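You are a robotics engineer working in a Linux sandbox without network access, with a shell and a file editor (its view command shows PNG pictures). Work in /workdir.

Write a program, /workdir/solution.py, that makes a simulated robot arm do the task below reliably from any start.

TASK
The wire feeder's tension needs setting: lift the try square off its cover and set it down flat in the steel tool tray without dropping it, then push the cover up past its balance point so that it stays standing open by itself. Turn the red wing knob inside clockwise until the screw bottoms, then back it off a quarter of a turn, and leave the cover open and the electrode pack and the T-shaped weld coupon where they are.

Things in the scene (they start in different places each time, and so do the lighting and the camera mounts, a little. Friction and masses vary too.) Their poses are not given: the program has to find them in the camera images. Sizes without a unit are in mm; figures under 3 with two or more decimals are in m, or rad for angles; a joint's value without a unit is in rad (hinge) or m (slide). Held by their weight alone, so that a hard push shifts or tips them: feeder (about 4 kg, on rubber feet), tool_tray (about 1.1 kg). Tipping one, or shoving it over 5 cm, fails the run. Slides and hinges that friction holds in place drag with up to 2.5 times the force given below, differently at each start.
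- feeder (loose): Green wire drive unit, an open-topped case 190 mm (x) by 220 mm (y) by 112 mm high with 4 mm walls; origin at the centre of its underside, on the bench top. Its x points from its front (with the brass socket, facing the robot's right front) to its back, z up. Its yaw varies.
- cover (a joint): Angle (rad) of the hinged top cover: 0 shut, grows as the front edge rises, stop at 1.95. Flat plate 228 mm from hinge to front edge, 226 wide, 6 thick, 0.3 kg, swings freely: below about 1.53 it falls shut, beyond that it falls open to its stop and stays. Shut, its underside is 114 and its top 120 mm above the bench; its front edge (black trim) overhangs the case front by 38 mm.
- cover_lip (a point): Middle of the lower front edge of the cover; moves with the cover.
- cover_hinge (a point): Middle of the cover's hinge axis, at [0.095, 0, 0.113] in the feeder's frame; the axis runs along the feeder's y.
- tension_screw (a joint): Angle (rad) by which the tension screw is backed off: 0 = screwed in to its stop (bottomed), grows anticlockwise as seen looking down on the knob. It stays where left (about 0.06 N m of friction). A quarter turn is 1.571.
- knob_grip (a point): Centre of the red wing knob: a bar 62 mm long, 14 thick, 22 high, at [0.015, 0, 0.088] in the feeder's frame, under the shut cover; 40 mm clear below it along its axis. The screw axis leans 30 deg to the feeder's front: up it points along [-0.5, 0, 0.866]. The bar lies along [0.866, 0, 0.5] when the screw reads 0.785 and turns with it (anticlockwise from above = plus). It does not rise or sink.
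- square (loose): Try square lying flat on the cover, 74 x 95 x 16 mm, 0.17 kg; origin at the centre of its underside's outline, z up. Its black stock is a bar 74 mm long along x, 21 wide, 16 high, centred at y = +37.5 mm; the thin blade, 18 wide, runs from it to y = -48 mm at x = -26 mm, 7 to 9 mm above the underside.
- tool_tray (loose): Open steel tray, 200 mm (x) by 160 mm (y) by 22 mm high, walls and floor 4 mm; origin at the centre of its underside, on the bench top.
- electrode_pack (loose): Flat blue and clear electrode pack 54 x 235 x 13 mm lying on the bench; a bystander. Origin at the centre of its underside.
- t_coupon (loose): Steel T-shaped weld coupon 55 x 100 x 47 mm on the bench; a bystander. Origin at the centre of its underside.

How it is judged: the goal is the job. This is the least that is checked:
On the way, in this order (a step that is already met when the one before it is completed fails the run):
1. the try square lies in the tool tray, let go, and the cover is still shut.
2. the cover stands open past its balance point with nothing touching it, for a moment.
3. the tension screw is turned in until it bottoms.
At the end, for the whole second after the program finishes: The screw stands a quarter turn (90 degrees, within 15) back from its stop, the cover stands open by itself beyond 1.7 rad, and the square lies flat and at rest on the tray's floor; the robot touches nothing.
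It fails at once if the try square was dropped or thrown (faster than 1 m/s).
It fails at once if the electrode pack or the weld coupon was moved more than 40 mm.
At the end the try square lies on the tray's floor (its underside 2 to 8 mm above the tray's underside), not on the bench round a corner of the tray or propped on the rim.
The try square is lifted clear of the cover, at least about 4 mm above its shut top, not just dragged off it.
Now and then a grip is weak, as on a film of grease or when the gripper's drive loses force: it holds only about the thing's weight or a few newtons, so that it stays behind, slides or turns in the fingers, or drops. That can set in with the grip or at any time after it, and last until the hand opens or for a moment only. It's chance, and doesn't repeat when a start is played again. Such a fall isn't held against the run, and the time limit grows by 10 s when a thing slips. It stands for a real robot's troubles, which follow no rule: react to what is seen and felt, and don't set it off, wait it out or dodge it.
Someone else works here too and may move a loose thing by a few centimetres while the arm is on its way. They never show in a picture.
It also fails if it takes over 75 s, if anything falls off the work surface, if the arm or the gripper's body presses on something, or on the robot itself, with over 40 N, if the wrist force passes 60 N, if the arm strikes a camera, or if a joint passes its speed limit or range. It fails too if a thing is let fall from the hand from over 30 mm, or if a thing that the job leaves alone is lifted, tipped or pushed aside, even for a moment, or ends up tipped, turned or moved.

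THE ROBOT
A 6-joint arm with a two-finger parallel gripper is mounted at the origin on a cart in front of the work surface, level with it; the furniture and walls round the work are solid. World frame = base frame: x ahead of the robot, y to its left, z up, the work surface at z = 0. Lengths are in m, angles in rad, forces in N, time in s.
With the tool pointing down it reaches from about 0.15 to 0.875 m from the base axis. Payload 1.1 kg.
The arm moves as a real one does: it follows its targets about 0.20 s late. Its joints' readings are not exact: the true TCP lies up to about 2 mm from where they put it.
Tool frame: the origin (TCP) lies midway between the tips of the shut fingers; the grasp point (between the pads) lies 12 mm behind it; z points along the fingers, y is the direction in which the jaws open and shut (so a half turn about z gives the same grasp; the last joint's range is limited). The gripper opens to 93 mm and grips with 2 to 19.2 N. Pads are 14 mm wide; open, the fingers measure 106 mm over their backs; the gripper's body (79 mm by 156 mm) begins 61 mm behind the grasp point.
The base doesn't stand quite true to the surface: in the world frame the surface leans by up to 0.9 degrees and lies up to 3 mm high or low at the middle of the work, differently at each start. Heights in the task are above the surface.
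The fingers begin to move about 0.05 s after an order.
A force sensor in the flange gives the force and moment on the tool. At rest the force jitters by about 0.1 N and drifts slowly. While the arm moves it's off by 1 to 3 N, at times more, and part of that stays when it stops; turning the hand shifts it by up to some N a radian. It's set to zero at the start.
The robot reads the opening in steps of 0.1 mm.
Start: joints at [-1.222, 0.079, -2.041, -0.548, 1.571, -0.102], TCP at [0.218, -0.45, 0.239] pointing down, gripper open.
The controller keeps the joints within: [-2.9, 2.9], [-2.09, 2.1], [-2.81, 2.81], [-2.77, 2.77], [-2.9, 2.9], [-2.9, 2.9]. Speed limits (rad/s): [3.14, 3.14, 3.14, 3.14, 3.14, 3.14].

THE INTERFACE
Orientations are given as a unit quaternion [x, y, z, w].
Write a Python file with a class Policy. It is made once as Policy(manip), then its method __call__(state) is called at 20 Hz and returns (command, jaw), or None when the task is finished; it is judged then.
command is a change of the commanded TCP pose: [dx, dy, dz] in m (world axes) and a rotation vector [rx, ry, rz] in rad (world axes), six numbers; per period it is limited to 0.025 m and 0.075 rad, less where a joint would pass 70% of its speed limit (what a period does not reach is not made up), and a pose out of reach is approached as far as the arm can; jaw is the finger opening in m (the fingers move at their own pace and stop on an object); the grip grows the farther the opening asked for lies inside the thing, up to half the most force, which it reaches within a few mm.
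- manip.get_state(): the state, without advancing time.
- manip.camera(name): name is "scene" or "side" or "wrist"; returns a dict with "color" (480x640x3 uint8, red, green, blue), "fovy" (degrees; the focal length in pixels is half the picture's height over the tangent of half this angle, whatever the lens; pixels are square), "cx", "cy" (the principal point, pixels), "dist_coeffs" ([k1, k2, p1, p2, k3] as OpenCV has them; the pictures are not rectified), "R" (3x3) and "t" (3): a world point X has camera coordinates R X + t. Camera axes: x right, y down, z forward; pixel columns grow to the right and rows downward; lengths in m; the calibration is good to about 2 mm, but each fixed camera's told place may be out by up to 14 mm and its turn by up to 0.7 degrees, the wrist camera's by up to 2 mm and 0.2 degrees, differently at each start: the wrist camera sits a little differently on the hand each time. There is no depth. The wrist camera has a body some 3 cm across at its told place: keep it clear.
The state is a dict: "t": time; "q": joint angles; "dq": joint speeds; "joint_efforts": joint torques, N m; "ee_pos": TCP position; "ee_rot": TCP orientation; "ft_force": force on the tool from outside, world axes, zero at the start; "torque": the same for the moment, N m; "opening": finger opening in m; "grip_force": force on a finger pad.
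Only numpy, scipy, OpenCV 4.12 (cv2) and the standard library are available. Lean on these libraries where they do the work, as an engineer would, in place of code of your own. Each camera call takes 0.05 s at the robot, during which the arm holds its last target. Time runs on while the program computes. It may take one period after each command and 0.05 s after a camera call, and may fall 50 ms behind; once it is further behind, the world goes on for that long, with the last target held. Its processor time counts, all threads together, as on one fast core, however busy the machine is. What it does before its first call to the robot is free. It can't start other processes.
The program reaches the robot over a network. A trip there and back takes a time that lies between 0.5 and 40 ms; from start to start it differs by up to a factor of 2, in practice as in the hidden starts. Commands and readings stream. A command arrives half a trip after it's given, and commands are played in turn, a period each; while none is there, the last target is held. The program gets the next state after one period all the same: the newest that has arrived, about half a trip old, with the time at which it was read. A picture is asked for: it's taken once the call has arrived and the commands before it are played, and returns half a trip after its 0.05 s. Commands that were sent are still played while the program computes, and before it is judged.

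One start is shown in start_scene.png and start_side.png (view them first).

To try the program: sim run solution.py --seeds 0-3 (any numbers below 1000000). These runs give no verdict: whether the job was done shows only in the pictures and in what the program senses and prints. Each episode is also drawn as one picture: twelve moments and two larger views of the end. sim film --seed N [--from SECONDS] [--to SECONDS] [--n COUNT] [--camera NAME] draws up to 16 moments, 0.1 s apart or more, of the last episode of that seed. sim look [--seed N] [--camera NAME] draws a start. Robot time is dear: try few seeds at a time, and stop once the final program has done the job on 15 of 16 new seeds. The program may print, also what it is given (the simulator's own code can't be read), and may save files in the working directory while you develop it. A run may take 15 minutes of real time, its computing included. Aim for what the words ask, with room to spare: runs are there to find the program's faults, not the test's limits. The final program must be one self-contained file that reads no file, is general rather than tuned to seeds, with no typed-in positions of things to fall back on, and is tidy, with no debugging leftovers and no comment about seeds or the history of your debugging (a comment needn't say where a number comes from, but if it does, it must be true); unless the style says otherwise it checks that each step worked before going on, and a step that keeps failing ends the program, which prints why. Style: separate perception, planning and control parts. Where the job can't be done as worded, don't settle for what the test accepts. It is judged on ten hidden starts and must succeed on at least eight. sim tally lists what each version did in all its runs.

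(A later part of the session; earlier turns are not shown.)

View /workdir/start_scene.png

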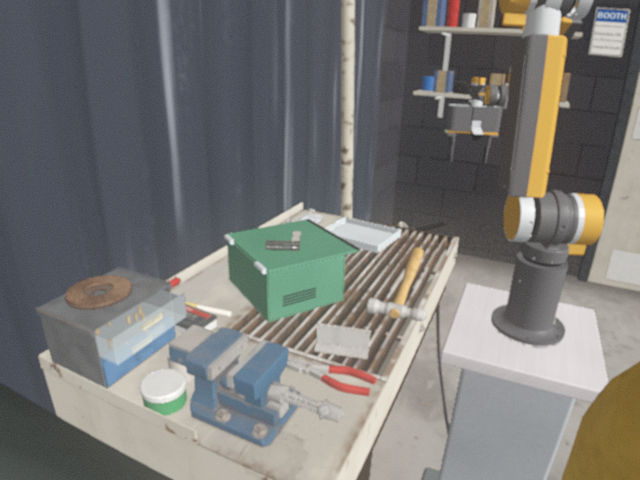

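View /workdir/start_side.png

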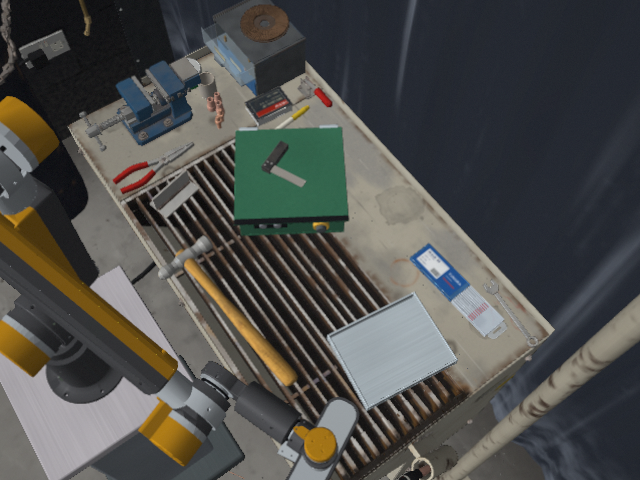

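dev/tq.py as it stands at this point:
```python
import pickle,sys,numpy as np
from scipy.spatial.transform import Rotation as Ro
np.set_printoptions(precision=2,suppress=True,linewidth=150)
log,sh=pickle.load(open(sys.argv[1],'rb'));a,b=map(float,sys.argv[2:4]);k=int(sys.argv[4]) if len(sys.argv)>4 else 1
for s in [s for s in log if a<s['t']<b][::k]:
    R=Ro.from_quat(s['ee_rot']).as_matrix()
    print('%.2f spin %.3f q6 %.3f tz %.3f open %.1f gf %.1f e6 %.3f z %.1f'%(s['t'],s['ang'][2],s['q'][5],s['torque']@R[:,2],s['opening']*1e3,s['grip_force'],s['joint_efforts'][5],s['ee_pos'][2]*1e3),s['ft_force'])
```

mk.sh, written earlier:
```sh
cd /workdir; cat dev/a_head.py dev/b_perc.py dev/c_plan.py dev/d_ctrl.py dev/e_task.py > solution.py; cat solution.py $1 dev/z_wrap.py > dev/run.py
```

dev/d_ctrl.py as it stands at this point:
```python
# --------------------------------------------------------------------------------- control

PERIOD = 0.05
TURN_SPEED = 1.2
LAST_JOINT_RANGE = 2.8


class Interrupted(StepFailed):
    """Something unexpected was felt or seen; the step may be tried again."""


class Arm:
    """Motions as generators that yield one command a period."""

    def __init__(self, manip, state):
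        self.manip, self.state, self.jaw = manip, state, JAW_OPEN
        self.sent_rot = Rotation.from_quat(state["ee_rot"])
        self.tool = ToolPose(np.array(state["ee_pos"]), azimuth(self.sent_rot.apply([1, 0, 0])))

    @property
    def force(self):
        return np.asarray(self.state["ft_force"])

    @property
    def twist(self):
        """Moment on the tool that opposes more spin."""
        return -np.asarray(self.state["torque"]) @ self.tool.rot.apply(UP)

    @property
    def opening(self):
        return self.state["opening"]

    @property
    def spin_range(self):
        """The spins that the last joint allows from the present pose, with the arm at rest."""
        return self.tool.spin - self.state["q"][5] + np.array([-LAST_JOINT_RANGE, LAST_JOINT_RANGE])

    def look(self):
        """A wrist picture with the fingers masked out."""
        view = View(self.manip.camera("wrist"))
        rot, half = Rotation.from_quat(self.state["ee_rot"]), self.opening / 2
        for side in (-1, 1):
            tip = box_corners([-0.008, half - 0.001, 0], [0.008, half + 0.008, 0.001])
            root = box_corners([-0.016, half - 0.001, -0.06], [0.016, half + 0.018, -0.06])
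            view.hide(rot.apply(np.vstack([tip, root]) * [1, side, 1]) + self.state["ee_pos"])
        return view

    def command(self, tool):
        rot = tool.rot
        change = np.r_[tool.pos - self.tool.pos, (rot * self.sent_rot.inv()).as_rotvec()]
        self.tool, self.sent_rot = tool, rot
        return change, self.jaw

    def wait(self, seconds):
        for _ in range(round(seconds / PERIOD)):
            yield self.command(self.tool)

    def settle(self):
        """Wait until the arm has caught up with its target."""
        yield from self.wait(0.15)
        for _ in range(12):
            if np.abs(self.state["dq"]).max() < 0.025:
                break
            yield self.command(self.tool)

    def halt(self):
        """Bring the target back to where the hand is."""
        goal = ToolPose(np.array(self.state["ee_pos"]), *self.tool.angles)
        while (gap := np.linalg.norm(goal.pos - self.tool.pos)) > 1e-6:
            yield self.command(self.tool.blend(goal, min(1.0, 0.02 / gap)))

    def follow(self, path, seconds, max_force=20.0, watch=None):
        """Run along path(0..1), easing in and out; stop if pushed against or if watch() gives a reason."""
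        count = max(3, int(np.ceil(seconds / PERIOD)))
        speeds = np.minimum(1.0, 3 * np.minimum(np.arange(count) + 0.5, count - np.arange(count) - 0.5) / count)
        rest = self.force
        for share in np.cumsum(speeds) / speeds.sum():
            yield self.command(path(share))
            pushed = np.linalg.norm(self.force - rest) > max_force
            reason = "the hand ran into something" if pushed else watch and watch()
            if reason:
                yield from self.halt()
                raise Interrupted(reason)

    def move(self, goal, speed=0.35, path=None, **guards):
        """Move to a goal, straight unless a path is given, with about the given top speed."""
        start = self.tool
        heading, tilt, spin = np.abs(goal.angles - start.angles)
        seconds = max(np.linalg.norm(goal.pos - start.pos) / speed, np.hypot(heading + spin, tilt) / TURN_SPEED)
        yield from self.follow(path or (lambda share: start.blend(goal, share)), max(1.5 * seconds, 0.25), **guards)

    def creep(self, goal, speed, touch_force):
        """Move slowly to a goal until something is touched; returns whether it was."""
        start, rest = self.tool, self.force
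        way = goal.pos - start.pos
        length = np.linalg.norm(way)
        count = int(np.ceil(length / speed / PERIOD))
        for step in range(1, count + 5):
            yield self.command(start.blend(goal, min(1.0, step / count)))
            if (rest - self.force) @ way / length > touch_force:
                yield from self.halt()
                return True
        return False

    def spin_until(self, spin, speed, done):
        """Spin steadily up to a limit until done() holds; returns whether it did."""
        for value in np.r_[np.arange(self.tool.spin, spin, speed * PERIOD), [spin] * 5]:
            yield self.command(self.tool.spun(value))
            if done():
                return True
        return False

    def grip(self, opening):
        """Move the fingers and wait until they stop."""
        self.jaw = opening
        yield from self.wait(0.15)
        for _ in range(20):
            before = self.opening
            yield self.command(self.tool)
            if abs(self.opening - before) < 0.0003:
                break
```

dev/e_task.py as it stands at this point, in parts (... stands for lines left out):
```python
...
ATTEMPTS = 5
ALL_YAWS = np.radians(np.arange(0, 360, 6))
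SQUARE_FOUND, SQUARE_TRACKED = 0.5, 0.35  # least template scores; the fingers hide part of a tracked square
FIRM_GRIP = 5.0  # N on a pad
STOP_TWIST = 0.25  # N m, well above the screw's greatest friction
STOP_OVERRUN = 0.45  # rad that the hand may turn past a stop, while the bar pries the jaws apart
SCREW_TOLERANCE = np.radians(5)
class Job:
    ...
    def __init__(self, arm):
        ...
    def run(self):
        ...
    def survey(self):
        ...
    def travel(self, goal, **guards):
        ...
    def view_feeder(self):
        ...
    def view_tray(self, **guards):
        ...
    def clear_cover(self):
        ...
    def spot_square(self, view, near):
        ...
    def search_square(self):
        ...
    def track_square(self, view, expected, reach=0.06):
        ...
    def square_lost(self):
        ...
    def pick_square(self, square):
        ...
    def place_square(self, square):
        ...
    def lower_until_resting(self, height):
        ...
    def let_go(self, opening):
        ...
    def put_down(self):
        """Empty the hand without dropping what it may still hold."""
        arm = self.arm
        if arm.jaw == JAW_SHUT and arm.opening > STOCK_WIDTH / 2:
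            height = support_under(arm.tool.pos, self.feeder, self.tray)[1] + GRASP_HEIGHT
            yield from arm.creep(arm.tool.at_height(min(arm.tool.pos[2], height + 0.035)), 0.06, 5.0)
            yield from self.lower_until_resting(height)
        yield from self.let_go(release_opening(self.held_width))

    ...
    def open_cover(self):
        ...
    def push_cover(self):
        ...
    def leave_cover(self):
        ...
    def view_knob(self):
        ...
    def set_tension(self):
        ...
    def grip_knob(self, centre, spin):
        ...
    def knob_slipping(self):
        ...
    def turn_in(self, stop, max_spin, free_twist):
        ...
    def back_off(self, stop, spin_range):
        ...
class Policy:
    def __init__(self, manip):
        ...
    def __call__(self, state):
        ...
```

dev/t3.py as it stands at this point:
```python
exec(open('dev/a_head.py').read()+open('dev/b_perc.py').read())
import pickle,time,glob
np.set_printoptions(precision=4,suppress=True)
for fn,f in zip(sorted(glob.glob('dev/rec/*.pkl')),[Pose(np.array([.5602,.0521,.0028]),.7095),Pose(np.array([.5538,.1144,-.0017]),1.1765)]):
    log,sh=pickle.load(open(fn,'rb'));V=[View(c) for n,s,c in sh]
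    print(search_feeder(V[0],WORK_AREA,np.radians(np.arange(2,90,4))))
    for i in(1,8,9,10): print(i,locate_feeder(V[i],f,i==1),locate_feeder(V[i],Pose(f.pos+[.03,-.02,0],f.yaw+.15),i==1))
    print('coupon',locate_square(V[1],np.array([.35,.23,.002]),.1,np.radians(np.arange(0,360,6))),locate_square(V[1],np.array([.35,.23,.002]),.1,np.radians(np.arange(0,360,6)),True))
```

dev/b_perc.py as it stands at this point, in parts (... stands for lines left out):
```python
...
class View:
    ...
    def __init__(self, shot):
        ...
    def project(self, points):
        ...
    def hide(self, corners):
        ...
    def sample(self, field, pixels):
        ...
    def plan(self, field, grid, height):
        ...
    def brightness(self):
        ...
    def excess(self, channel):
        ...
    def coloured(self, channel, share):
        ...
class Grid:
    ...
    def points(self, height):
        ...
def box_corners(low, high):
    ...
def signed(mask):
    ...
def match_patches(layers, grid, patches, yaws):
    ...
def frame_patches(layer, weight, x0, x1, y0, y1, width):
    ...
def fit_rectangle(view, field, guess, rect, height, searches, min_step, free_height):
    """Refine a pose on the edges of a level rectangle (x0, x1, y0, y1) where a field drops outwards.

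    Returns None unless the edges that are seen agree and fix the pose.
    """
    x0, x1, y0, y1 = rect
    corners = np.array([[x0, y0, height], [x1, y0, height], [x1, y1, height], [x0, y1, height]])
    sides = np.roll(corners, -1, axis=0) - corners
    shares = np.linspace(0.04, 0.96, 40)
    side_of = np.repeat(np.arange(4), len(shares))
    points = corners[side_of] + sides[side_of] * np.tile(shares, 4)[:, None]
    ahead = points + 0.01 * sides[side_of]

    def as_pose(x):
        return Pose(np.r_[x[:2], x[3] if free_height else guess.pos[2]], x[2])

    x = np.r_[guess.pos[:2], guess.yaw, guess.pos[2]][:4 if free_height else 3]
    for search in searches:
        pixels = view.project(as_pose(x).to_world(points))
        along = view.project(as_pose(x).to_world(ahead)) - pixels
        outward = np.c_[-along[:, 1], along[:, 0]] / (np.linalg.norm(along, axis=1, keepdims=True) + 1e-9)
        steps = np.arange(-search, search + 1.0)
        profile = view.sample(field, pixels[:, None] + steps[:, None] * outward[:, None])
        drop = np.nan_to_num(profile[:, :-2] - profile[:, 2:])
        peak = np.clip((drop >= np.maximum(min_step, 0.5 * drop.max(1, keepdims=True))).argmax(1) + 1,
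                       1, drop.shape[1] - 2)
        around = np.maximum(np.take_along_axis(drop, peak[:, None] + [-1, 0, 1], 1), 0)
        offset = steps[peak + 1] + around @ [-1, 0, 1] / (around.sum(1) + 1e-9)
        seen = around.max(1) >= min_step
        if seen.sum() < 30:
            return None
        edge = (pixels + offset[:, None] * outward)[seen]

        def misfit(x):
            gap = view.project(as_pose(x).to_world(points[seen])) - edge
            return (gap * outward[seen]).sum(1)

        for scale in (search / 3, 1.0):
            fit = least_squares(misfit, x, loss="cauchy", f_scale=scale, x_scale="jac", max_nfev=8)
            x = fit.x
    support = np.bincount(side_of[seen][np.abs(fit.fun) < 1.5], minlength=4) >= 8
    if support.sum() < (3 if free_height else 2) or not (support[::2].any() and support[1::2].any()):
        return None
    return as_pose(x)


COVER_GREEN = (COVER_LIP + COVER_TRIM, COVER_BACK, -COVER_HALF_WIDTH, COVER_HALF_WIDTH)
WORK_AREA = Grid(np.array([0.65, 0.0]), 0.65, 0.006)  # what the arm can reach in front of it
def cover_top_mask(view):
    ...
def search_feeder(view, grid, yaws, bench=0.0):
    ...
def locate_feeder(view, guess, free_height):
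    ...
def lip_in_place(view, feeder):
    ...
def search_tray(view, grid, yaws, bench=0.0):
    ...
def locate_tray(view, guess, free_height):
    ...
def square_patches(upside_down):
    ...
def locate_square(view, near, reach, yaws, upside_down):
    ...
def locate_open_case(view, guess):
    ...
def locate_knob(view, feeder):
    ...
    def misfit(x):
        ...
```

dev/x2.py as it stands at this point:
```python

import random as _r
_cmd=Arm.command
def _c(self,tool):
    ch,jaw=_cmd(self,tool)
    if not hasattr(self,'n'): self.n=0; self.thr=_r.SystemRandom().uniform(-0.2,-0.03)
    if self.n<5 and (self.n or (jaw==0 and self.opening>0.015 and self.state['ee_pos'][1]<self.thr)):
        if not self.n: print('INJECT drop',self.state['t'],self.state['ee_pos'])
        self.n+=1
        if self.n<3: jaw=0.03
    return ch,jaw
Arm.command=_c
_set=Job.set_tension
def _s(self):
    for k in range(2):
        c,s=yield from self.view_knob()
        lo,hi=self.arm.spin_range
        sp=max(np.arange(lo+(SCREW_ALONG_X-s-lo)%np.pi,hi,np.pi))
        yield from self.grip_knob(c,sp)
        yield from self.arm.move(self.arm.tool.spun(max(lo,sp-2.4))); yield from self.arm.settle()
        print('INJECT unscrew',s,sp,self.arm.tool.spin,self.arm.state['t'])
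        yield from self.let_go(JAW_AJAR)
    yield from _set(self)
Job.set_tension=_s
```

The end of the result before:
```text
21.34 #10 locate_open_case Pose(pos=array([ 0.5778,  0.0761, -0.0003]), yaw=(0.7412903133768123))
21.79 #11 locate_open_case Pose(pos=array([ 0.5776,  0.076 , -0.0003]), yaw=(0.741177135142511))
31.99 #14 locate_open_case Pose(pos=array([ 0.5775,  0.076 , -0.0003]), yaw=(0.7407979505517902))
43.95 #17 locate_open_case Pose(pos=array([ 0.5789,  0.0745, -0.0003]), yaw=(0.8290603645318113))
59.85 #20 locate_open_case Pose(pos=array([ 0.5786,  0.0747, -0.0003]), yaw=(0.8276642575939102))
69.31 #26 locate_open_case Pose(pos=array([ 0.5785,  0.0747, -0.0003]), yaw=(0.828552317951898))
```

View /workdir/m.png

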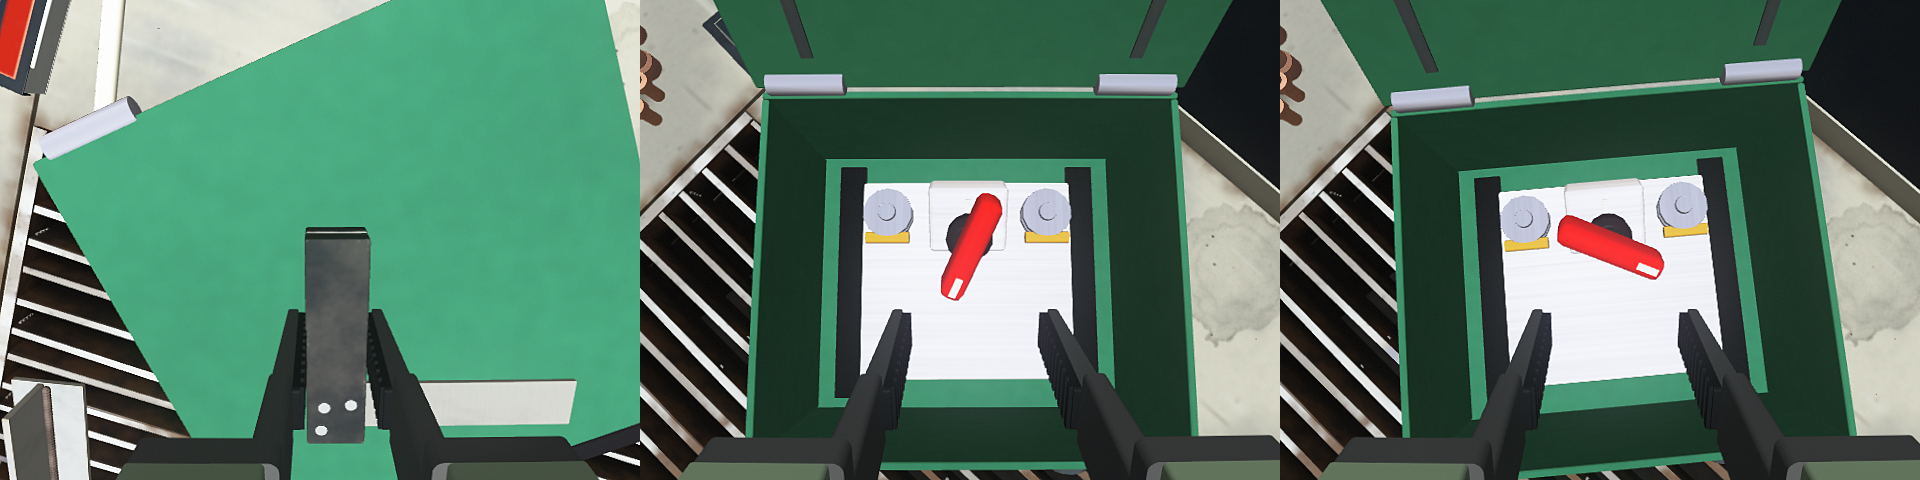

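```bash
cd /workdir; cat > dev/ed.py <<'E'
def edit(p,*pairs):
    s=open(p).read()
    for a,b in pairs:
        if isinstance(a,tuple):
            i=s.index(a[0]);j=s.index(a[1],i);s=s[:i]+b+s[j:]
        else:
            assert a in s,a
            s=s.replace(a,b)
    open(p,'w').write(s)
E
python3 - <<'E'
exec(open('dev/ed.py').read())
edit('dev/d_ctrl.py',
('''        self.sent_rot = Rotation.from_quat(state["ee_rot"])
        self.tool = ToolPose(np.array(state["ee_pos"]), azimuth(self.sent_rot.apply([1, 0, 0])))
''','''        self.sent_pos, self.sent_rot = self.measured
        self.tool = ToolPose(self.sent_pos, azimuth(self.sent_rot.apply([1, 0, 0])))

    @property
    def measured(self):
        return np.array(self.state["ee_pos"]), Rotation.from_quat(self.state["ee_rot"])
'''),
('rot, half = Rotation.from_quat(self.state["ee_rot"]), self.opening / 2','(pos, rot), half = self.measured, self.opening / 2'),
('* [1, side, 1]) + self.state["ee_pos"])','* [1, side, 1]) + pos)'),
(('    def command','    def wait'),'''    def command(self, tool):
        """Make a pose the target; returns this period's step towards it."""
        shift = capped(tool.pos - self.sent_pos, MAX_SHIFT)
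        turn = capped((tool.rot * self.sent_rot.inv()).as_rotvec(), MAX_TURN)
        self.tool = tool
        self.sent_pos, self.sent_rot = self.sent_pos + shift, Rotation.from_rotvec(turn) * self.sent_rot
        return np.r_[shift, turn], self.jaw

'''),
(('    def settle','    def follow'),'''    def settle(self):
        """Wait until the arm is at rest, and make up any steps that its controller cut short."""
        yield from self.wait(0.15)
        for _ in range(12):
            if np.abs(self.state["dq"]).max() < 0.025:
                pos, rot = self.measured
                if np.linalg.norm(pos - self.sent_pos) < 0.006 and (rot * self.sent_rot.inv()).magnitude() < 0.04:
                    return
                self.sent_pos, self.sent_rot = pos, rot
                yield from self.wait(0.3)
            yield self.command(self.tool)

    def halt(self):
        """Bring the target back to where the hand is."""
        self.tool = replace(self.tool, pos=self.measured[0])
        while np.linalg.norm(self.tool.pos - self.sent_pos) > 1e-6:
            yield self.command(self.tool)

'''),
("TURN_SPEED = 1.2\n","MAX_SHIFT, MAX_TURN = 0.022, 0.07  # in one period\nTURN_SPEED = 1.2\n"),
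("class Arm:",'''def capped(vector, limit):
    return vector * min(1.0, limit / (np.linalg.norm(vector) + 1e-12))


class Arm:'''))
edit('dev/e_task.py',
("        if arm.jaw == JAW_SHUT and arm.opening > STOCK_WIDTH / 2:","        yield from arm.wait(0.3)\n        if arm.jaw == JAW_SHUT and arm.opening > STOCK_WIDTH / 2:"))
edit('dev/b_perc.py',("    return as_pose(x)\n","    return as_pose(x) if abs(as_pose(x).pos[2]) < 0.02 else None  # the bench is nearly level with the base\n"))
E
cat > dev/x3.py <<'E'

_pl=Job.place_square
def _p(self,square):
    if not hasattr(self,'inj'):
        self.inj=1; arm=self.arm
        g=ToolPose(self.feeder.to_world([-0.172,0.02,0.06]),self.feeder.yaw-np.pi/2+0.1)
        yield from self.travel(g)
        yield from arm.grip(0.04); print('INJECT drop',arm.state['t'])
        raise Interrupted('inj')
    return (yield from _pl(self,square))
Job.place_square=_p
_pg=plan_grasp
def plan_grasp(*a):
    r=_pg(*a); print(r); return r
E
sh dev/mk.sh dev/x3.py; sim run dev/run.py --seeds 7-8
```

```text
seed 7: ran (48.93 s, 0.65 s of it while the program computed)
  peaks (forces smoothed over 0.04 s; joint_speed as a share of its limit): {'wrist_N': 13.25, 'joint_speed': 0.41}
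  printed:
    (ToolPose(pos=array([0.4899, 0.1162, 0.1254]), heading=np.float64(1.1868238913561437), tilt=0.0, spin=0.0), 0.021)
    INJECT drop 12.1417
    looking for the square again: inj
    (ToolPose(pos=array([ 0.4261, -0.0082,  0.0069]), heading=np.float64(0.8552113334772213), tilt=0.3, spin=0.0), 0.074)
    done: the screw stands 91 degrees back from its stop
    /workdir/dev/rec/1799217856570047600.pkl
seed 8: ran (48.14 s, 0.47 s of it while the program computed)
  peaks (forces smoothed over 0.04 s; joint_speed as a share of its limit): {'wrist_N': 14.69, 'joint_speed': 0.42}; upsets: ['tool_tray was moved 16 mm at 1.4 s']
  printed:
    (ToolPose(pos=array([0.5244, 0.1289, 0.1214]), heading=np.float64(0.9250245035569946), tilt=0.0, spin=0.0), 0.021)
    INJECT drop 11.25
    looking for the square again: inj
    (ToolPose(pos=array([ 0.4465, -0.0266,  0.0029]), heading=np.float64(1.22173047639603), tilt=0.3, spin=0.0), 0.074)
    done: the screw stands 90 degrees back from its stop
    /workdir/dev/rec/1799217862645360543.pkl
seed 7 drawn, picture: /workdir/pics/film_17_7.png
seed 8 drawn, picture: /workdir/pics/film_17_8.png
2 run
```

View /workdir/pics/film_17_8.png

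```bash
cd /workdir; grep -E "square|locate_tray" dev/rec/1799217862645360543.txt|cut -c1-170; python3 dev/tq.py dev/rec/1799217862645360543.pkl 17 29 3; awk 'length>120{print FILENAME": "FNR}' solution.py; sed -n '/- planning/,/- task/p' solution.py
```

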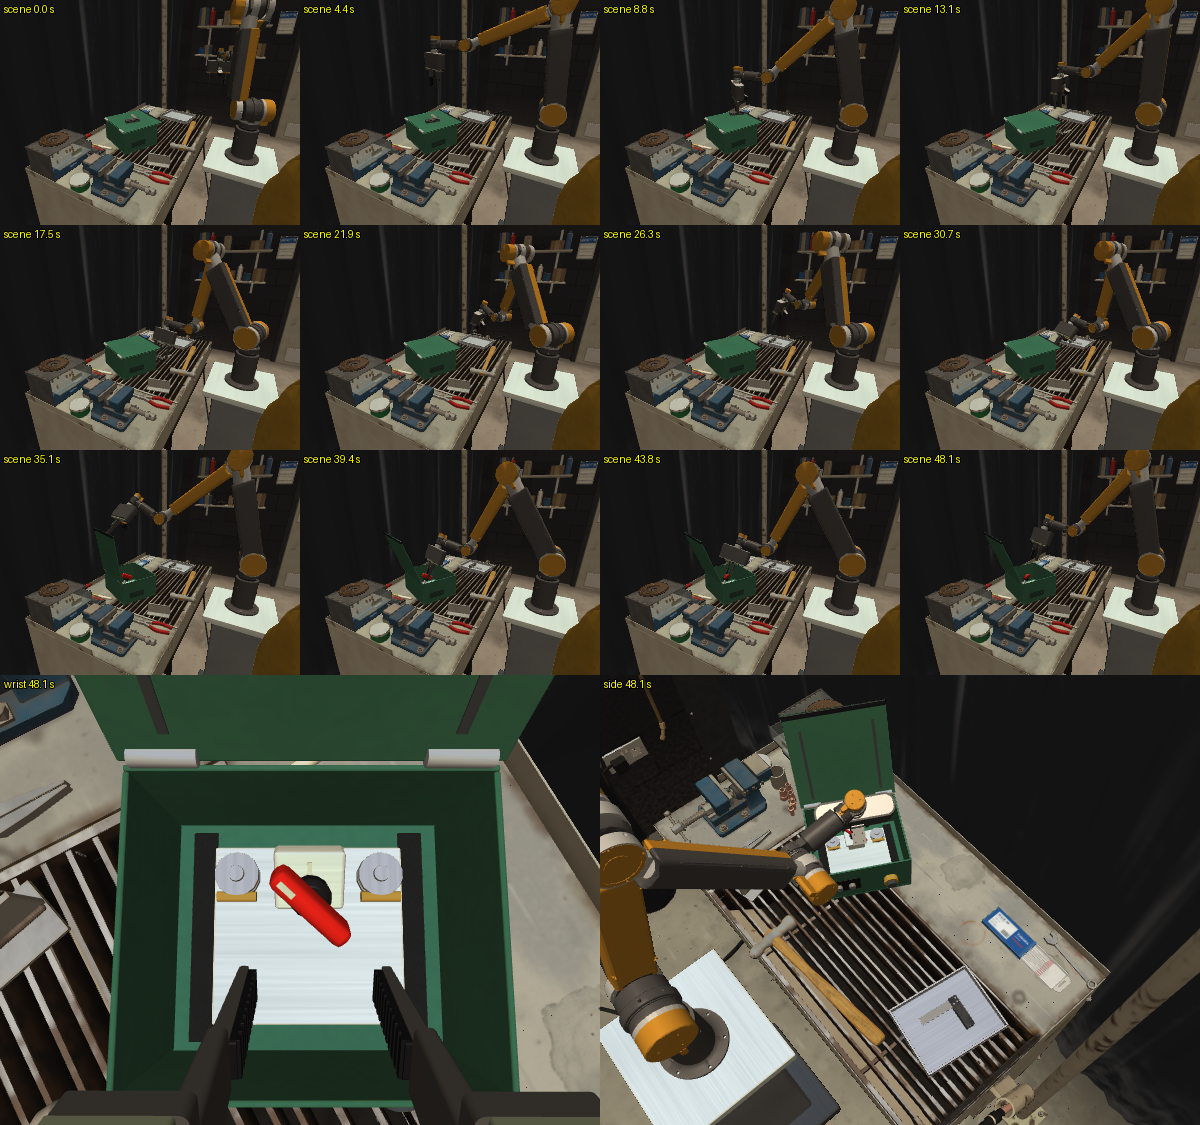

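```text
1.68 #1 locate_tray Pose(pos=array([ 0.4371, -0.3138,  0.0042]), yaw=(-0.16182622386668366))
3.98 #2 locate_square (Square(pos=array([0.5543, 0.1063, 0.1189]), yaw=(0.9250245035569946), upside_down=False), 0.8202225685119628)
5.14 #3 locate_square (Square(pos=array([0.5541, 0.1077, 0.1189]), yaw=(0.9424777960769379), upside_down=False), 0.7188572883605957)
5.84 #4 locate_square (Square(pos=array([0.5541, 0.1077, 0.1189]), yaw=(0.9424777960769379), upside_down=False), 0.6741669654846192)
6.95 #5 locate_square (Square(pos=array([0.5541, 0.1077, 0.1189]), yaw=(0.9424777960769379), upside_down=False), 0.6527332305908203)
8.15 #6 locate_square (Square(pos=array([0.5533, 0.1083, 0.1539]), yaw=(0.9250245035569946), upside_down=False), 0.5819192409515381)
14.00 #7 locate_square (Square(pos=array([0.3328, 0.089 , 0.1189]), yaw=(1.658062789394613), upside_down=False), 0.3044892311096191)
14.00 #7 locate_square (Square(pos=array([ 0.4336, -0.0618, -0.0011]), yaw=(5.934119456780721), upside_down=False), 0.778147029876709)
14.00 #7 locate_square (Square(pos=array([ 0.5645, -0.0803, -0.0011]), yaw=(5.6374134839416845), upside_down=True), 0.4100167751312256)
16.20 #8 locate_square (Square(pos=array([ 0.4333, -0.0628, -0.0011]), yaw=(5.951572749300664), upside_down=False), 0.7072189807891845)
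16.85 #9 locate_square (Square(pos=array([ 0.4333, -0.0628, -0.0011]), yaw=(5.951572749300664), upside_down=False), 0.6375277519226075)
17.95 #10 locate_square (Square(pos=array([ 0.4333, -0.0628, -0.0011]), yaw=(5.934119456780721), upside_down=False), 0.5928588390350342)
19.10 #11 locate_square (Square(pos=array([ 0.4317, -0.0612,  0.0339]), yaw=(5.951572749300664), upside_down=False), 0.47017412185668944)
21.75 #12 locate_tray Pose(pos=array([ 0.4372, -0.3136,  0.0042]), yaw=(-0.16314614887193113))
22.51 #13 locate_tray Pose(pos=array([ 0.4372, -0.3137,  0.0042]), yaw=(-0.16196865457776))
26.56 #14 locate_tray Pose(pos=array([ 0.4371, -0.3136,  0.0042]), yaw=(-0.1628182775986434))
26.56 #14 locate_square (Square(pos=array([ 0.4321, -0.3139,  0.0082]), yaw=(4.532967033286987), upside_down=False), 0.678865385055542)
17.05 spin 0.000 q6 -1.570 tz -0.006 open 93.0 gf 0.0 e6 0.015 z 27.6 [7.58 4.42 1.18]
17.20 spin 0.000 q6 -1.568 tz -0.010 open 93.0 gf 0.0 e6 0.137 z 24.4 [7.36 4.78 0.88]
17.35 spin 0.000 q6 -1.565 tz -0.019 open 93.0 gf 0.0 e6 0.084 z 20.2 [7.77 4.89 0.74]
17.50 spin 0.000 q6 -1.562 tz -0.011 open 93.0 gf 0.0 e6 0.128 z 16.0 [6.99 3.8  1.01]
17.65 spin 0.000 q6 -1.558 tz -0.003 open 93.0 gf 0.0 e6 0.142 z 11.8 [7.07 4.41 1.51]
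17.80 spin 0.000 q6 -1.555 tz -0.010 open 93.0 gf 0.0 e6 0.074 z 7.6 [7.47 4.51 0.52]
17.95 spin 0.000 q6 -1.553 tz -0.003 open 93.0 gf 0.0 e6 0.084 z 4.5 [7.49 4.12 0.8 ]
18.15 spin 0.000 q6 -1.552 tz -0.016 open 74.6 gf 0.0 e6 0.113 z 4.1 [8.66 4.8  1.52]
18.30 spin 0.000 q6 -1.552 tz -0.004 open 73.9 gf 9.6 e6 0.073 z 4.1 [7.58 4.67 0.72]
18.45 spin 0.000 q6 -1.552 tz -0.018 open 73.9 gf 9.6 e6 0.112 z 4.2 [ 7.54  4.48 -1.23]
18.60 spin 0.000 q6 -1.552 tz -0.010 open 73.9 gf 9.6 e6 0.119 z 11.7 [ 7.7   4.81 -1.5 ]
18.75 spin 0.000 q6 -1.552 tz -0.015 open 73.9 gf 9.6 e6 0.113 z 25.4 [ 7.32  4.3  -1.38]
18.90 spin 0.000 q6 -1.552 tz -0.017 open 73.9 gf 9.6 e6 0.109 z 35.7 [ 7.5   4.66 -1.08]
19.05 spin 0.000 q6 -1.552 tz -0.016 open 73.9 gf 9.6 e6 0.054 z 38.2 [ 7.08  4.47 -1.37]
19.25 spin 0.000 q6 -1.552 tz -0.023 open 73.9 gf 9.6 e6 0.044 z 38.6 [ 7.32  4.61 -1.81]
19.40 spin 0.000 q6 -1.552 tz -0.013 open 73.9 gf 9.6 e6 0.060 z 48.4 [ 8.28  4.97 -1.44]
19.55 spin 0.000 q6 -1.552 tz -0.017 open 73.9 gf 9.6 e6 0.116 z 85.6 [ 8.13  4.08 -3.2 ]
19.70 spin 0.000 q6 -1.552 tz -0.008 open 73.9 gf 9.6 e6 0.071 z 130.3 [7.29 6.45 0.52]
19.85 spin 0.000 q6 -1.549 tz -0.018 open 73.9 gf 9.6 e6 0.044 z 149.9 [ 7.44  5.33 -0.53]
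20.00 spin 0.000 q6 -1.530 tz -0.006 open 73.9 gf 9.6 e6 0.097 z 152.8 [ 7.51  5.28 -1.33]
20.15 spin 0.000 q6 -1.488 tz 0.000 open 73.9 gf 9.6 e6 0.095 z 154.7 [ 6.94  4.89 -1.07]
20.30 spin 0.000 q6 -1.418 tz 0.014 open 73.9 gf 9.6 e6 0.126 z 154.9 [ 7.18  3.21 -0.14]
20.45 spin 0.000 q6 -1.322 tz 0.019 open 73.9 gf 9.6 e6 0.107 z 153.9 [ 5.66  4.21 -1.14]
20.60 spin 0.000 q6 -1.209 tz 0.031 open 73.9 gf 9.6 e6 0.124 z 144.3 [ 7.96  1.99 -0.83]
20.75 spin 0.000 q6 -1.089 tz 0.042 open 73.9 gf 9.6 e6 0.155 z 130.5 [ 5.58  2.3  -1.07]
20.90 spin 0.000 q6 -0.962 tz 0.062 open 73.9 gf 9.6 e6 0.149 z 116.0 [ 6.56  1.58 -1.1 ]
21.05 spin 0.000 q6 -0.834 tz 0.046 open 73.9 gf 9.6 e6 0.205 z 101.7 [ 4.2   0.99 -1.74]
21.20 spin 0.000 q6 -0.723 tz 0.069 open 73.9 gf 9.6 e6 0.054 z 89.4 [ 5.35  0.08 -0.9 ]
21.35 spin 0.000 q6 -0.642 tz 0.058 open 73.9 gf 9.6 e6 0.052 z 80.4 [ 4.    0.77 -1.88]
21.50 spin 0.000 q6 -0.593 tz 0.046 open 73.9 gf 9.6 e6 0.084 z 75.2 [ 3.77 -0.88 -1.73]
21.65 spin 0.000 q6 -0.575 tz 0.044 open 73.9 gf 9.6 e6 0.100 z 73.6 [ 3.51  0.07 -1.38]
21.86 spin 0.000 q6 -0.569 tz 0.046 open 73.9 gf 9.6 e6 0.056 z 73.4 [ 3.51  0.01 -1.05]
22.01 spin 0.000 q6 -0.569 tz 0.043 open 73.9 gf 9.6 e6 0.069 z 71.7 [ 4.3  -0.07 -0.3 ]
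22.16 spin 0.000 q6 -0.568 tz 0.050 open 73.9 gf 9.6 e6 0.076 z 58.8 [ 4.65 -0.69 -1.17]
22.31 spin 0.000 q6 -0.567 tz 0.051 open 73.9 gf 9.6 e6 0.108 z 42.9 [ 4.36 -0.3  -1.75]
22.46 spin 0.000 q6 -0.567 tz 0.045 open 73.9 gf 9.6 e6 0.132 z 38.7 [ 4.22  0.06 -1.35]
22.66 spin 0.000 q6 -0.567 tz 0.046 open 73.9 gf 9.6 e6 0.077 z 38.6 [ 4.1  -0.05 -1.11]
22.81 spin 0.000 q6 -0.567 tz 0.043 open 73.9 gf 9.6 e6 -0.052 z 38.5 [ 4.18  0.02 -0.94]
22.96 spin 0.000 q6 -0.568 tz 0.051 open 73.9 gf 9.6 e6 -0.109 z 37.9 [ 3.88 -0.28 -0.5 ]
23.11 spin 0.000 q6 -0.568 tz 0.047 open 73.9 gf 9.6 e6 -0.104 z 34.7 [ 3.59  0.03 -0.86]
23.26 spin 0.000 q6 -0.568 tz 0.048 open 73.9 gf 9.6 e6 -0.082 z 30.6 [ 3.96 -0.11 -0.98]
23.41 spin 0.000 q6 -0.568 tz 0.048 open 73.9 gf 9.6 e6 -0.159 z 26.5 [ 3.53 -0.35 -1.04]
23.56 spin 0.000 q6 -0.568 tz 0.049 open 73.9 gf 9.6 e6 -0.117 z 22.5 [ 3.88 -0.18 -0.7 ]
23.71 spin 0.000 q6 -0.568 tz 0.045 open 73.9 gf 9.6 e6 -0.089 z 20.5 [ 3.58 -0.42 -0.73]
23.86 spin 0.000 q6 -0.568 tz 0.041 open 73.9 gf 9.6 e6 -0.133 z 19.9 [ 3.57 -0.22 -1.07]
24.01 spin 0.000 q6 -0.568 tz 0.044 open 73.9 gf 9.6 e6 -0.122 z 18.2 [ 3.58 -0.88 -0.81]
24.16 spin 0.000 q6 -0.568 tz 0.051 open 73.9 gf 9.6 e6 -0.072 z 16.4 [ 3.92 -0.6  -0.96]
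24.31 spin 0.000 q6 -0.568 tz 0.042 open 73.9 gf 9.6 e6 -0.092 z 14.7 [ 4.06  0.01 -1.06]
24.46 spin 0.000 q6 -0.568 tz 0.048 open 73.9 gf 9.6 e6 -0.082 z 12.9 [ 4.41 -0.61 -1.  ]
24.61 spin 0.000 q6 -0.568 tz 0.052 open 73.9 gf 9.6 e6 -0.104 z 11.2 [ 4.29  0.11 -0.86]
24.76 spin 0.000 q6 -0.568 tz 0.049 open 73.9 gf 9.6 e6 -0.112 z 9.4 [ 3.42 -0.48 -0.81]
24.91 spin 0.000 q6 -0.569 tz 0.028 open 73.9 gf 9.6 e6 -0.079 z 8.9 [3.1  0.68 4.93]
25.06 spin 0.000 q6 -0.569 tz 0.047 open 88.5 gf 0.0 e6 -0.104 z 7.8 [4.07 0.02 0.92]
25.21 spin 0.000 q6 -0.569 tz 0.044 open 92.8 gf 0.0 e6 -0.121 z 8.6 [3.65 0.04 0.89]
25.36 spin 0.000 q6 -0.569 tz 0.053 open 93.0 gf 0.0 e6 -0.094 z 9.4 [ 4.24 -0.2   0.41]
25.51 spin 0.000 q6 -0.572 tz 0.046 open 93.0 gf 0.0 e6 -0.080 z 16.6 [ 3.97  1.05 -1.03]
25.66 spin 0.000 q6 -0.578 tz 0.045 open 93.0 gf 0.0 e6 -0.066 z 37.8 [ 4.59 -0.1  -0.13]
25.81 spin 0.000 q6 -0.583 tz 0.049 open 93.0 gf 0.0 e6 -0.056 z 55.4 [ 3.99 -0.35  1.13]
25.96 spin 0.000 q6 -0.585 tz 0.059 open 93.0 gf 0.0 e6 -0.115 z 77.6 [ 4.01  0.03 -0.  ]
26.11 spin 0.000 q6 -0.585 tz 0.047 open 93.0 gf 0.0 e6 -0.081 z 118.6 [4.08 0.64 0.18]
26.26 spin 0.000 q6 -0.585 tz 0.045 open 93.0 gf 0.0 e6 -0.138 z 147.8 [ 3.3  -0.64  0.46]
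26.41 spin 0.000 q6 -0.585 tz 0.053 open 93.0 gf 0.0 e6 -0.153 z 153.1 [ 4.22 -0.04  0.53]
26.56 spin 0.000 q6 -0.585 tz 0.044 open 93.0 gf 0.0 e6 -0.087 z 153.5 [ 3.73 -0.21  0.55]
26.76 spin 0.000 q6 -0.586 tz 0.053 open 74.6 gf 0.0 e6 -0.075 z 154.4 [3.85 0.14 0.21]
26.91 spin 0.000 q6 -0.603 tz 0.053 open 31.6 gf 0.0 e6 -0.207 z 156.2 [ 3.36 -0.24  0.27]
27.06 spin 0.000 q6 -0.648 tz 0.049 open 2.1 gf 0.0 e6 -0.146 z 158.6 [ 3.88 -0.99  0.29]
27.21 spin 0.000 q6 -0.725 tz 0.046 open 0.5 gf 0.0 e6 -0.094 z 163.1 [ 5.45 -1.33  0.3 ]
27.36 spin 0.000 q6 -0.833 tz 0.046 open 0.5 gf 0.0 e6 -0.177 z 169.5 [ 6.14 -0.26  1.12]
27.51 spin 0.000 q6 -0.958 tz 0.046 open 0.5 gf 0.0 e6 -0.203 z 177.2 [5.56 0.97 0.68]
27.66 spin 0.000 q6 -1.088 tz 0.039 open 0.5 gf 0.0 e6 -0.122 z 184.7 [4.84 1.15 1.37]
27.81 spin 0.000 q6 -1.224 tz 0.022 open 0.5 gf 0.0 e6 -0.148 z 192.2 [6.31 2.45 0.47]
27.96 spin 0.000 q6 -1.359 tz 0.001 open 0.5 gf 0.0 e6 -0.155 z 198.9 [5.11 1.71 1.01]
28.11 spin 0.000 q6 -1.473 tz -0.007 open 0.5 gf 0.0 e6 -0.148 z 204.9 [5.72 1.92 0.66]
28.26 spin 0.000 q6 -1.554 tz -0.006 open 0.5 gf 0.0 e6 -0.092 z 209.3 [6.47 2.55 0.73]
28.41 spin 0.000 q6 -1.598 tz -0.018 open 0.5 gf 0.0 e6 -0.143 z 211.7 [6.93 2.88 0.58]
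28.56 spin 0.000 q6 -1.611 tz -0.017 open 0.5 gf 0.0 e6 -0.054 z 212.4 [6.63 2.14 0.88]
28.76 spin 0.000 q6 -1.615 tz -0.024 open 0.5 gf 0.0 e6 -0.083 z 212.7 [6.55 2.51 0.86]
28.91 spin 0.000 q6 -1.615 tz -0.011 open 0.5 gf 0.0 e6 0.087 z 212.9 [6.76 2.54 1.21]
solution.py: 449
solution.py: 518
# -------------------------------------------------------------------------------- planning

@dataclass
class ToolPose:
    """TCP pose. The fingers point down, lean by tilt towards the heading and spin about themselves.

    The angles are not wrapped, so that blending two poses never takes the last joint the wrong way round.
    """
    pos: np.ndarray
    heading: float
    tilt: float = 0.0
    spin: float = 0.0

    @property
    def rot(self):
        return Rotation.from_euler("ZYZ", [self.heading, np.pi - self.tilt, np.pi + self.spin])

    @property
    def angles(self):
        return np.array([self.heading, self.tilt, self.spin])

    def shifted(self, offset):
        return ToolPose(self.pos + offset, *self.angles)

    def backed(self, distance):
        return self.shifted(self.rot.apply([0, 0, -distance]))

    def spun(self, spin):
        return ToolPose(self.pos, self.heading, self.tilt, spin)

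    def at_height(self, z):
        return self.shifted((z - self.pos[2]) * UP)

    def blend(self, other, share):
        angles = self.angles + share * (other.angles - self.angles)
        return ToolPose(self.pos + share * (other.pos - self.pos), *angles)


JAW_OPEN, JAW_AJAR, JAW_SHUT = 0.093, 0.045, 0.0
GRASP_HEIGHT, HOVER, LIFT = 0.0025, 0.05, 0.035
PUSH_START, PUSH_END = -0.19, 1.66  # from under the lip to beyond the balance point
KNOB_TILT = SCREW_LEAN - np.radians(7)  # on the screw's very axis the gripper's body would graze the front wall


def azimuth(point):
    return np.arctan2(point[1], point[0])


def near_azimuth(heading, point):
    """The turn of a heading that keeps the last joint nearest the middle of its range."""
    return azimuth(point) + wrap(heading - azimuth(point))


def hand_outline(tool, opening):
    """Points on the fingers, the gripper's body and the wrist camera."""
    fingers = np.meshgrid([-0.01, 0.01], np.array([-1, 1]) * (opening / 2 + 0.009), [0.0, -0.035])
    body = np.meshgrid([-0.04, 0, 0.04], np.linspace(-0.078, 0.078, 5), [-0.073, -0.11, -0.15])
    camera = np.meshgrid([0.06, 0.095], [-0.025, 0.01], [-0.16, -0.125])
    points = np.vstack([np.stack(part, axis=-1).reshape(-1, 3) for part in (fingers, body, camera)])
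    return tool.rot.apply(points) + tool.pos


def feeder_clearance(points, feeder):
    """Least distance from some points to the shut feeder's case and cover."""
    local = feeder.to_local(points)
    boxes = (([-CASE_HALF_LENGTH, -CASE_HALF_WIDTH, -1], [CASE_HALF_LENGTH, CASE_HALF_WIDTH, CASE_TOP]),
             ([COVER_LIP, -COVER_HALF_WIDTH, COVER_TOP - 0.04], [COVER_BACK, COVER_HALF_WIDTH, COVER_TOP]))
    return min(np.linalg.norm(local - np.clip(local, *box), axis=1).min() for box in boxes)


def travel_height(feeder):
    """TCP height at which the fingers, and the square in them, pass over the shut feeder."""
    return feeder.pos[2] + COVER_TOP + 0.035


def support_under(point, feeder, tray):
    """Name and height of what a thing rests on at this place."""
    x, y, _ = feeder.to_local(point)
    if COVER_LIP < x < COVER_BACK and abs(y) < COVER_HALF_WIDTH:
        return "cover", feeder.pos[2] + COVER_TOP
    if np.all(np.abs(tray.to_local(point)[:2]) < TRAY_INNER_HALF):
        return "tray", tray.pos[2] + TRAY_FLOOR
    return "bench", feeder.pos[2]


def on_cover(square, feeder):
    return square.pos[2] > feeder.pos[2] + COVER_TOP / 2


def square_in_tray(square, tray):
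    return np.all(np.abs(tray.to_local(square.corners)[:, :2]) < TRAY_INNER_HALF + 0.001)


def plan_overview(point, heading, distance):
    """Look straight down on a point from a distance above it."""
    return ToolPose(point + distance * UP, near_azimuth(heading, point))


def release_opening(width):
    return min(width + 0.024, JAW_OPEN)


def plan_grasp(square, feeder):
    """(tool pose, width between the jaws) for the stock: by its sides if there is room, else by its ends."""
    point = square.stock + GRASP_HEIGHT * UP
    grips = [(near_azimuth(square.yaw + k * np.pi / 2, point), STOCK_LENGTH if k % 2 else STOCK_WIDTH) for k in range(4)]
    grips.sort(key=lambda grip: (grip[1], abs(grip[0] - azimuth(point))))
    for tilt in (0.0, 0.3, -0.3, 0.55, -0.55):
        for heading, width in grips:
            grasp = ToolPose(point + 0.005 * abs(tilt) * UP, heading, tilt)
            if on_cover(square, feeder):
                return grasp, width
            way = [grasp, grasp.shifted(LIFT * UP)]
            way += [grasp.backed(HOVER).shifted(z * UP) for z in np.arange(0, 0.11, 0.025)]
            hand = np.vstack([hand_outline(tool, release_opening(width)) for tool in way])
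            if abs(heading - azimuth(point)) < 2.5 and feeder_clearance(hand, feeder) > 0.006:
                return grasp, width
    raise StepFailed("the try square lies too close to the feeder to be gripped")


def plan_sidestep(tool, square, feeder):
    """Level shift after which the hand and the square in it can rise past the cover's overhang."""
    points = np.vstack([hand_outline(tool, STOCK_LENGTH), square.corners])
    points = points[points[:, 2] < feeder.pos[2] + COVER_TOP] * [1, 1, 0] + (feeder.pos[2] + COVER_TOP) * UP
    away = (square.pos - feeder.pos) * [1, 1, 0]
    for distance in np.arange(0, 0.1, 0.01):
        shift = distance * away / (np.linalg.norm(away) + 1e-9)
        if not len(points) or feeder_clearance(points + shift, feeder) > 0.012:
            break
    return shift


def plan_place(tray, tool, square):
    """(tool pose, square pose) with the square, held as it is now, lying squarely in the middle of the tray."""
    turns = wrap(tray.yaw - square.yaw, np.pi / 2) + np.pi / 2 * np.arange(-4, 5)
    turn = min(turns, key=lambda t: abs(tool.heading + t - azimuth(tray.pos) - 0.4))
    goal = replace(square, pos=tray.pos + TRAY_FLOOR * UP, yaw=square.yaw + turn)
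    goal.pos = goal.to_world([0, -0.006, 0])  # leaves room for the outer finger
    return ToolPose(goal.to_world(square.to_local(tool.pos)), tool.heading + turn, tool.tilt), goal


def plan_carry(start, goal, feeder):
    """Path that stays level until the square is past the feeder and then sinks, so that a slip has less far to fall."""
    shares = np.linspace(0, 0.85, 18)
    below = [start.blend(goal, share).at_height(COVER_TOP).pos[None] for share in shares]
    level = max((s for s, point in zip(shares, below) if feeder_clearance(point, feeder) < 0.125), default=0.0)

    def path(share):
        return start.blend(goal, share).at_height(np.interp(share, [level, 1], [start.pos[2], goal.pos[2]]))

    return path


def plan_cover_push(feeder, angle, radius=0.210):
    """Shut fingers on an arc round the hinge; angle 0 is level with the hinge, at the front.

    The hand comes in more from the side when the feeder faces the base, which keeps the elbow unfolded.
    """
    heading = np.clip(azimuth(feeder.to_world([COVER_LIP, 0, 0])) + np.radians(58), feeder.yaw, feeder.yaw + 0.35)
    tip = HINGE + radius * np.array([-np.cos(angle), 0, np.sin(angle)])
    return ToolPose(feeder.to_world(tip), heading, np.pi / 4)


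def push_angle(feeder, point):
    x, _, z = feeder.to_local(point) - HINGE
    return np.arctan2(z, -x)


def plan_knob_grip(feeder, centre, spin=0.0):
    """Fingertips a little below the middle of the bar. More spin turns the screw in."""
    return ToolPose(centre, feeder.yaw, KNOB_TILT, spin).backed(-0.003)


def unfold_screw(reading):
    """Turn to the next place where the stop can be, from a reading modulo a half turn; slightly negative just past one."""
    return (reading + 0.25) % np.pi - 0.25


def plan_knob_spin(screw, first_turn, spin_range):
    """Spin at which the jaws lie along the bar and can, if possible, go on to turn it as wanted."""
    low, high = spin_range
    spins = np.arange(low + (SCREW_ALONG_X - screw - low) % np.pi, high, np.pi)
    return min(spins, key=lambda spin: (not low < spin + first_turn < high, spin))


# --------------------------------------------------------------------------------- control

PERIOD = 0.05
MAX_SHIFT, MAX_TURN = 0.022, 0.07  # in one period
TURN_SPEED = 1.2
LAST_JOINT_RANGE = 2.8


class Interrupted(StepFailed):
    """Something unexpected was felt or seen; the step may be tried again."""


def capped(vector, limit):
    return vector * min(1.0, limit / (np.linalg.norm(vector) + 1e-12))


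class Arm:
    """Motions as generators that yield one command a period."""

    def __init__(self, manip, state):
        self.manip, self.state, self.jaw = manip, state, JAW_OPEN
        self.sent_pos, self.sent_rot = self.measured
        self.tool = ToolPose(self.sent_pos, azimuth(self.sent_rot.apply([1, 0, 0])))

    @property
    def measured(self):
        return np.array(self.state["ee_pos"]), Rotation.from_quat(self.state["ee_rot"])

    @property
    def force(self):
        return np.asarray(self.state["ft_force"])

    @property
    def twist(self):
        """Moment on the tool that opposes more spin."""
        return -np.asarray(self.state["torque"]) @ self.tool.rot.apply(UP)

    @property
    def opening(self):
        return self.state["opening"]

    @property
    def spin_range(self):
        """The spins that the last joint allows from the present pose, with the arm at rest."""
        return self.tool.spin - self.state["q"][5] + np.array([-LAST_JOINT_RANGE, LAST_JOINT_RANGE])

    def look(self):
        """A wrist picture with the fingers masked out."""
        view = View(self.manip.camera("wrist"))
        (pos, rot), half = self.measured, self.opening / 2
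        for side in (-1, 1):
            tip = box_corners([-0.008, half - 0.001, 0], [0.008, half + 0.008, 0.001])
            root = box_corners([-0.016, half - 0.001, -0.06], [0.016, half + 0.018, -0.06])
            view.hide(rot.apply(np.vstack([tip, root]) * [1, side, 1]) + pos)
        return view

    def command(self, tool):
        """Make a pose the target; returns this period's step towards it."""
        shift = capped(tool.pos - self.sent_pos, MAX_SHIFT)
        turn = capped((tool.rot * self.sent_rot.inv()).as_rotvec(), MAX_TURN)
        self.tool = tool
        self.sent_pos, self.sent_rot = self.sent_pos + shift, Rotation.from_rotvec(turn) * self.sent_rot
        return np.r_[shift, turn], self.jaw

    def wait(self, seconds):
        for _ in range(round(seconds / PERIOD)):
            yield self.command(self.tool)

    def settle(self):
        """Wait until the arm is at rest, and make up any steps that its controller cut short."""
        yield from self.wait(0.15)
        for _ in range(12):
            if np.abs(self.state["dq"]).max() < 0.025:
                pos, rot = self.measured
                if np.linalg.norm(pos - self.sent_pos) < 0.006 and (rot * self.sent_rot.inv()).magnitude() < 0.04:
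                    return
                self.sent_pos, self.sent_rot = pos, rot
                yield from self.wait(0.3)
            yield self.command(self.tool)

    def halt(self):
        """Bring the target back to where the hand is."""
        self.tool = replace(self.tool, pos=self.measured[0])
        while np.linalg.norm(self.tool.pos - self.sent_pos) > 1e-6:
            yield self.command(self.tool)

    def follow(self, path, seconds, max_force=20.0, watch=None):
        """Run along path(0..1), easing in and out; stop if pushed against or if watch() gives a reason."""
        count = max(3, int(np.ceil(seconds / PERIOD)))
        speeds = np.minimum(1.0, 3 * np.minimum(np.arange(count) + 0.5, count - np.arange(count) - 0.5) / count)
        rest = self.force
        for share in np.cumsum(speeds) / speeds.sum():
            yield self.command(path(share))
            pushed = np.linalg.norm(self.force - rest) > max_force
            reason = "the hand ran into something" if pushed else watch and watch()
            if reason:
                yield from self.halt()
                raise Interrupted(reason)

    def move(self, goal, speed=0.35, path=None, **guards):
        """Move to a goal, straight unless a path is given, with about the given top speed."""
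        start = self.tool
        heading, tilt, spin = np.abs(goal.angles - start.angles)
        seconds = max(np.linalg.norm(goal.pos - start.pos) / speed, np.hypot(heading + spin, tilt) / TURN_SPEED)
        yield from self.follow(path or (lambda share: start.blend(goal, share)), max(1.5 * seconds, 0.25), **guards)

    def creep(self, goal, speed, touch_force):
        """Move slowly to a goal until something is touched; returns whether it was."""
        start, rest = self.tool, self.force
        way = goal.pos - start.pos
        length = np.linalg.norm(way)
        count = int(np.ceil(length / speed / PERIOD))
        for step in range(1, count + 5):
            yield self.command(start.blend(goal, min(1.0, step / count)))
            if (rest - self.force) @ way / length > touch_force:
                yield from self.halt()
                return True
        return False

    def spin_until(self, spin, speed, done):
        """Spin steadily up to a limit until done() holds; returns whether it did."""
        for value in np.r_[np.arange(self.tool.spin, spin, speed * PERIOD), [spin] * 5]:
            yield self.command(self.tool.spun(value))
            if done():
                return True
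        return False

    def grip(self, opening):
        """Move the fingers and wait until they stop."""
        self.jaw = opening
        yield from self.wait(0.15)
        for _ in range(20):
            before = self.opening
            yield self.command(self.tool)
            if abs(self.opening - before) < 0.0003:
                break


# ------------------------------------------------------------------------------------ task
```

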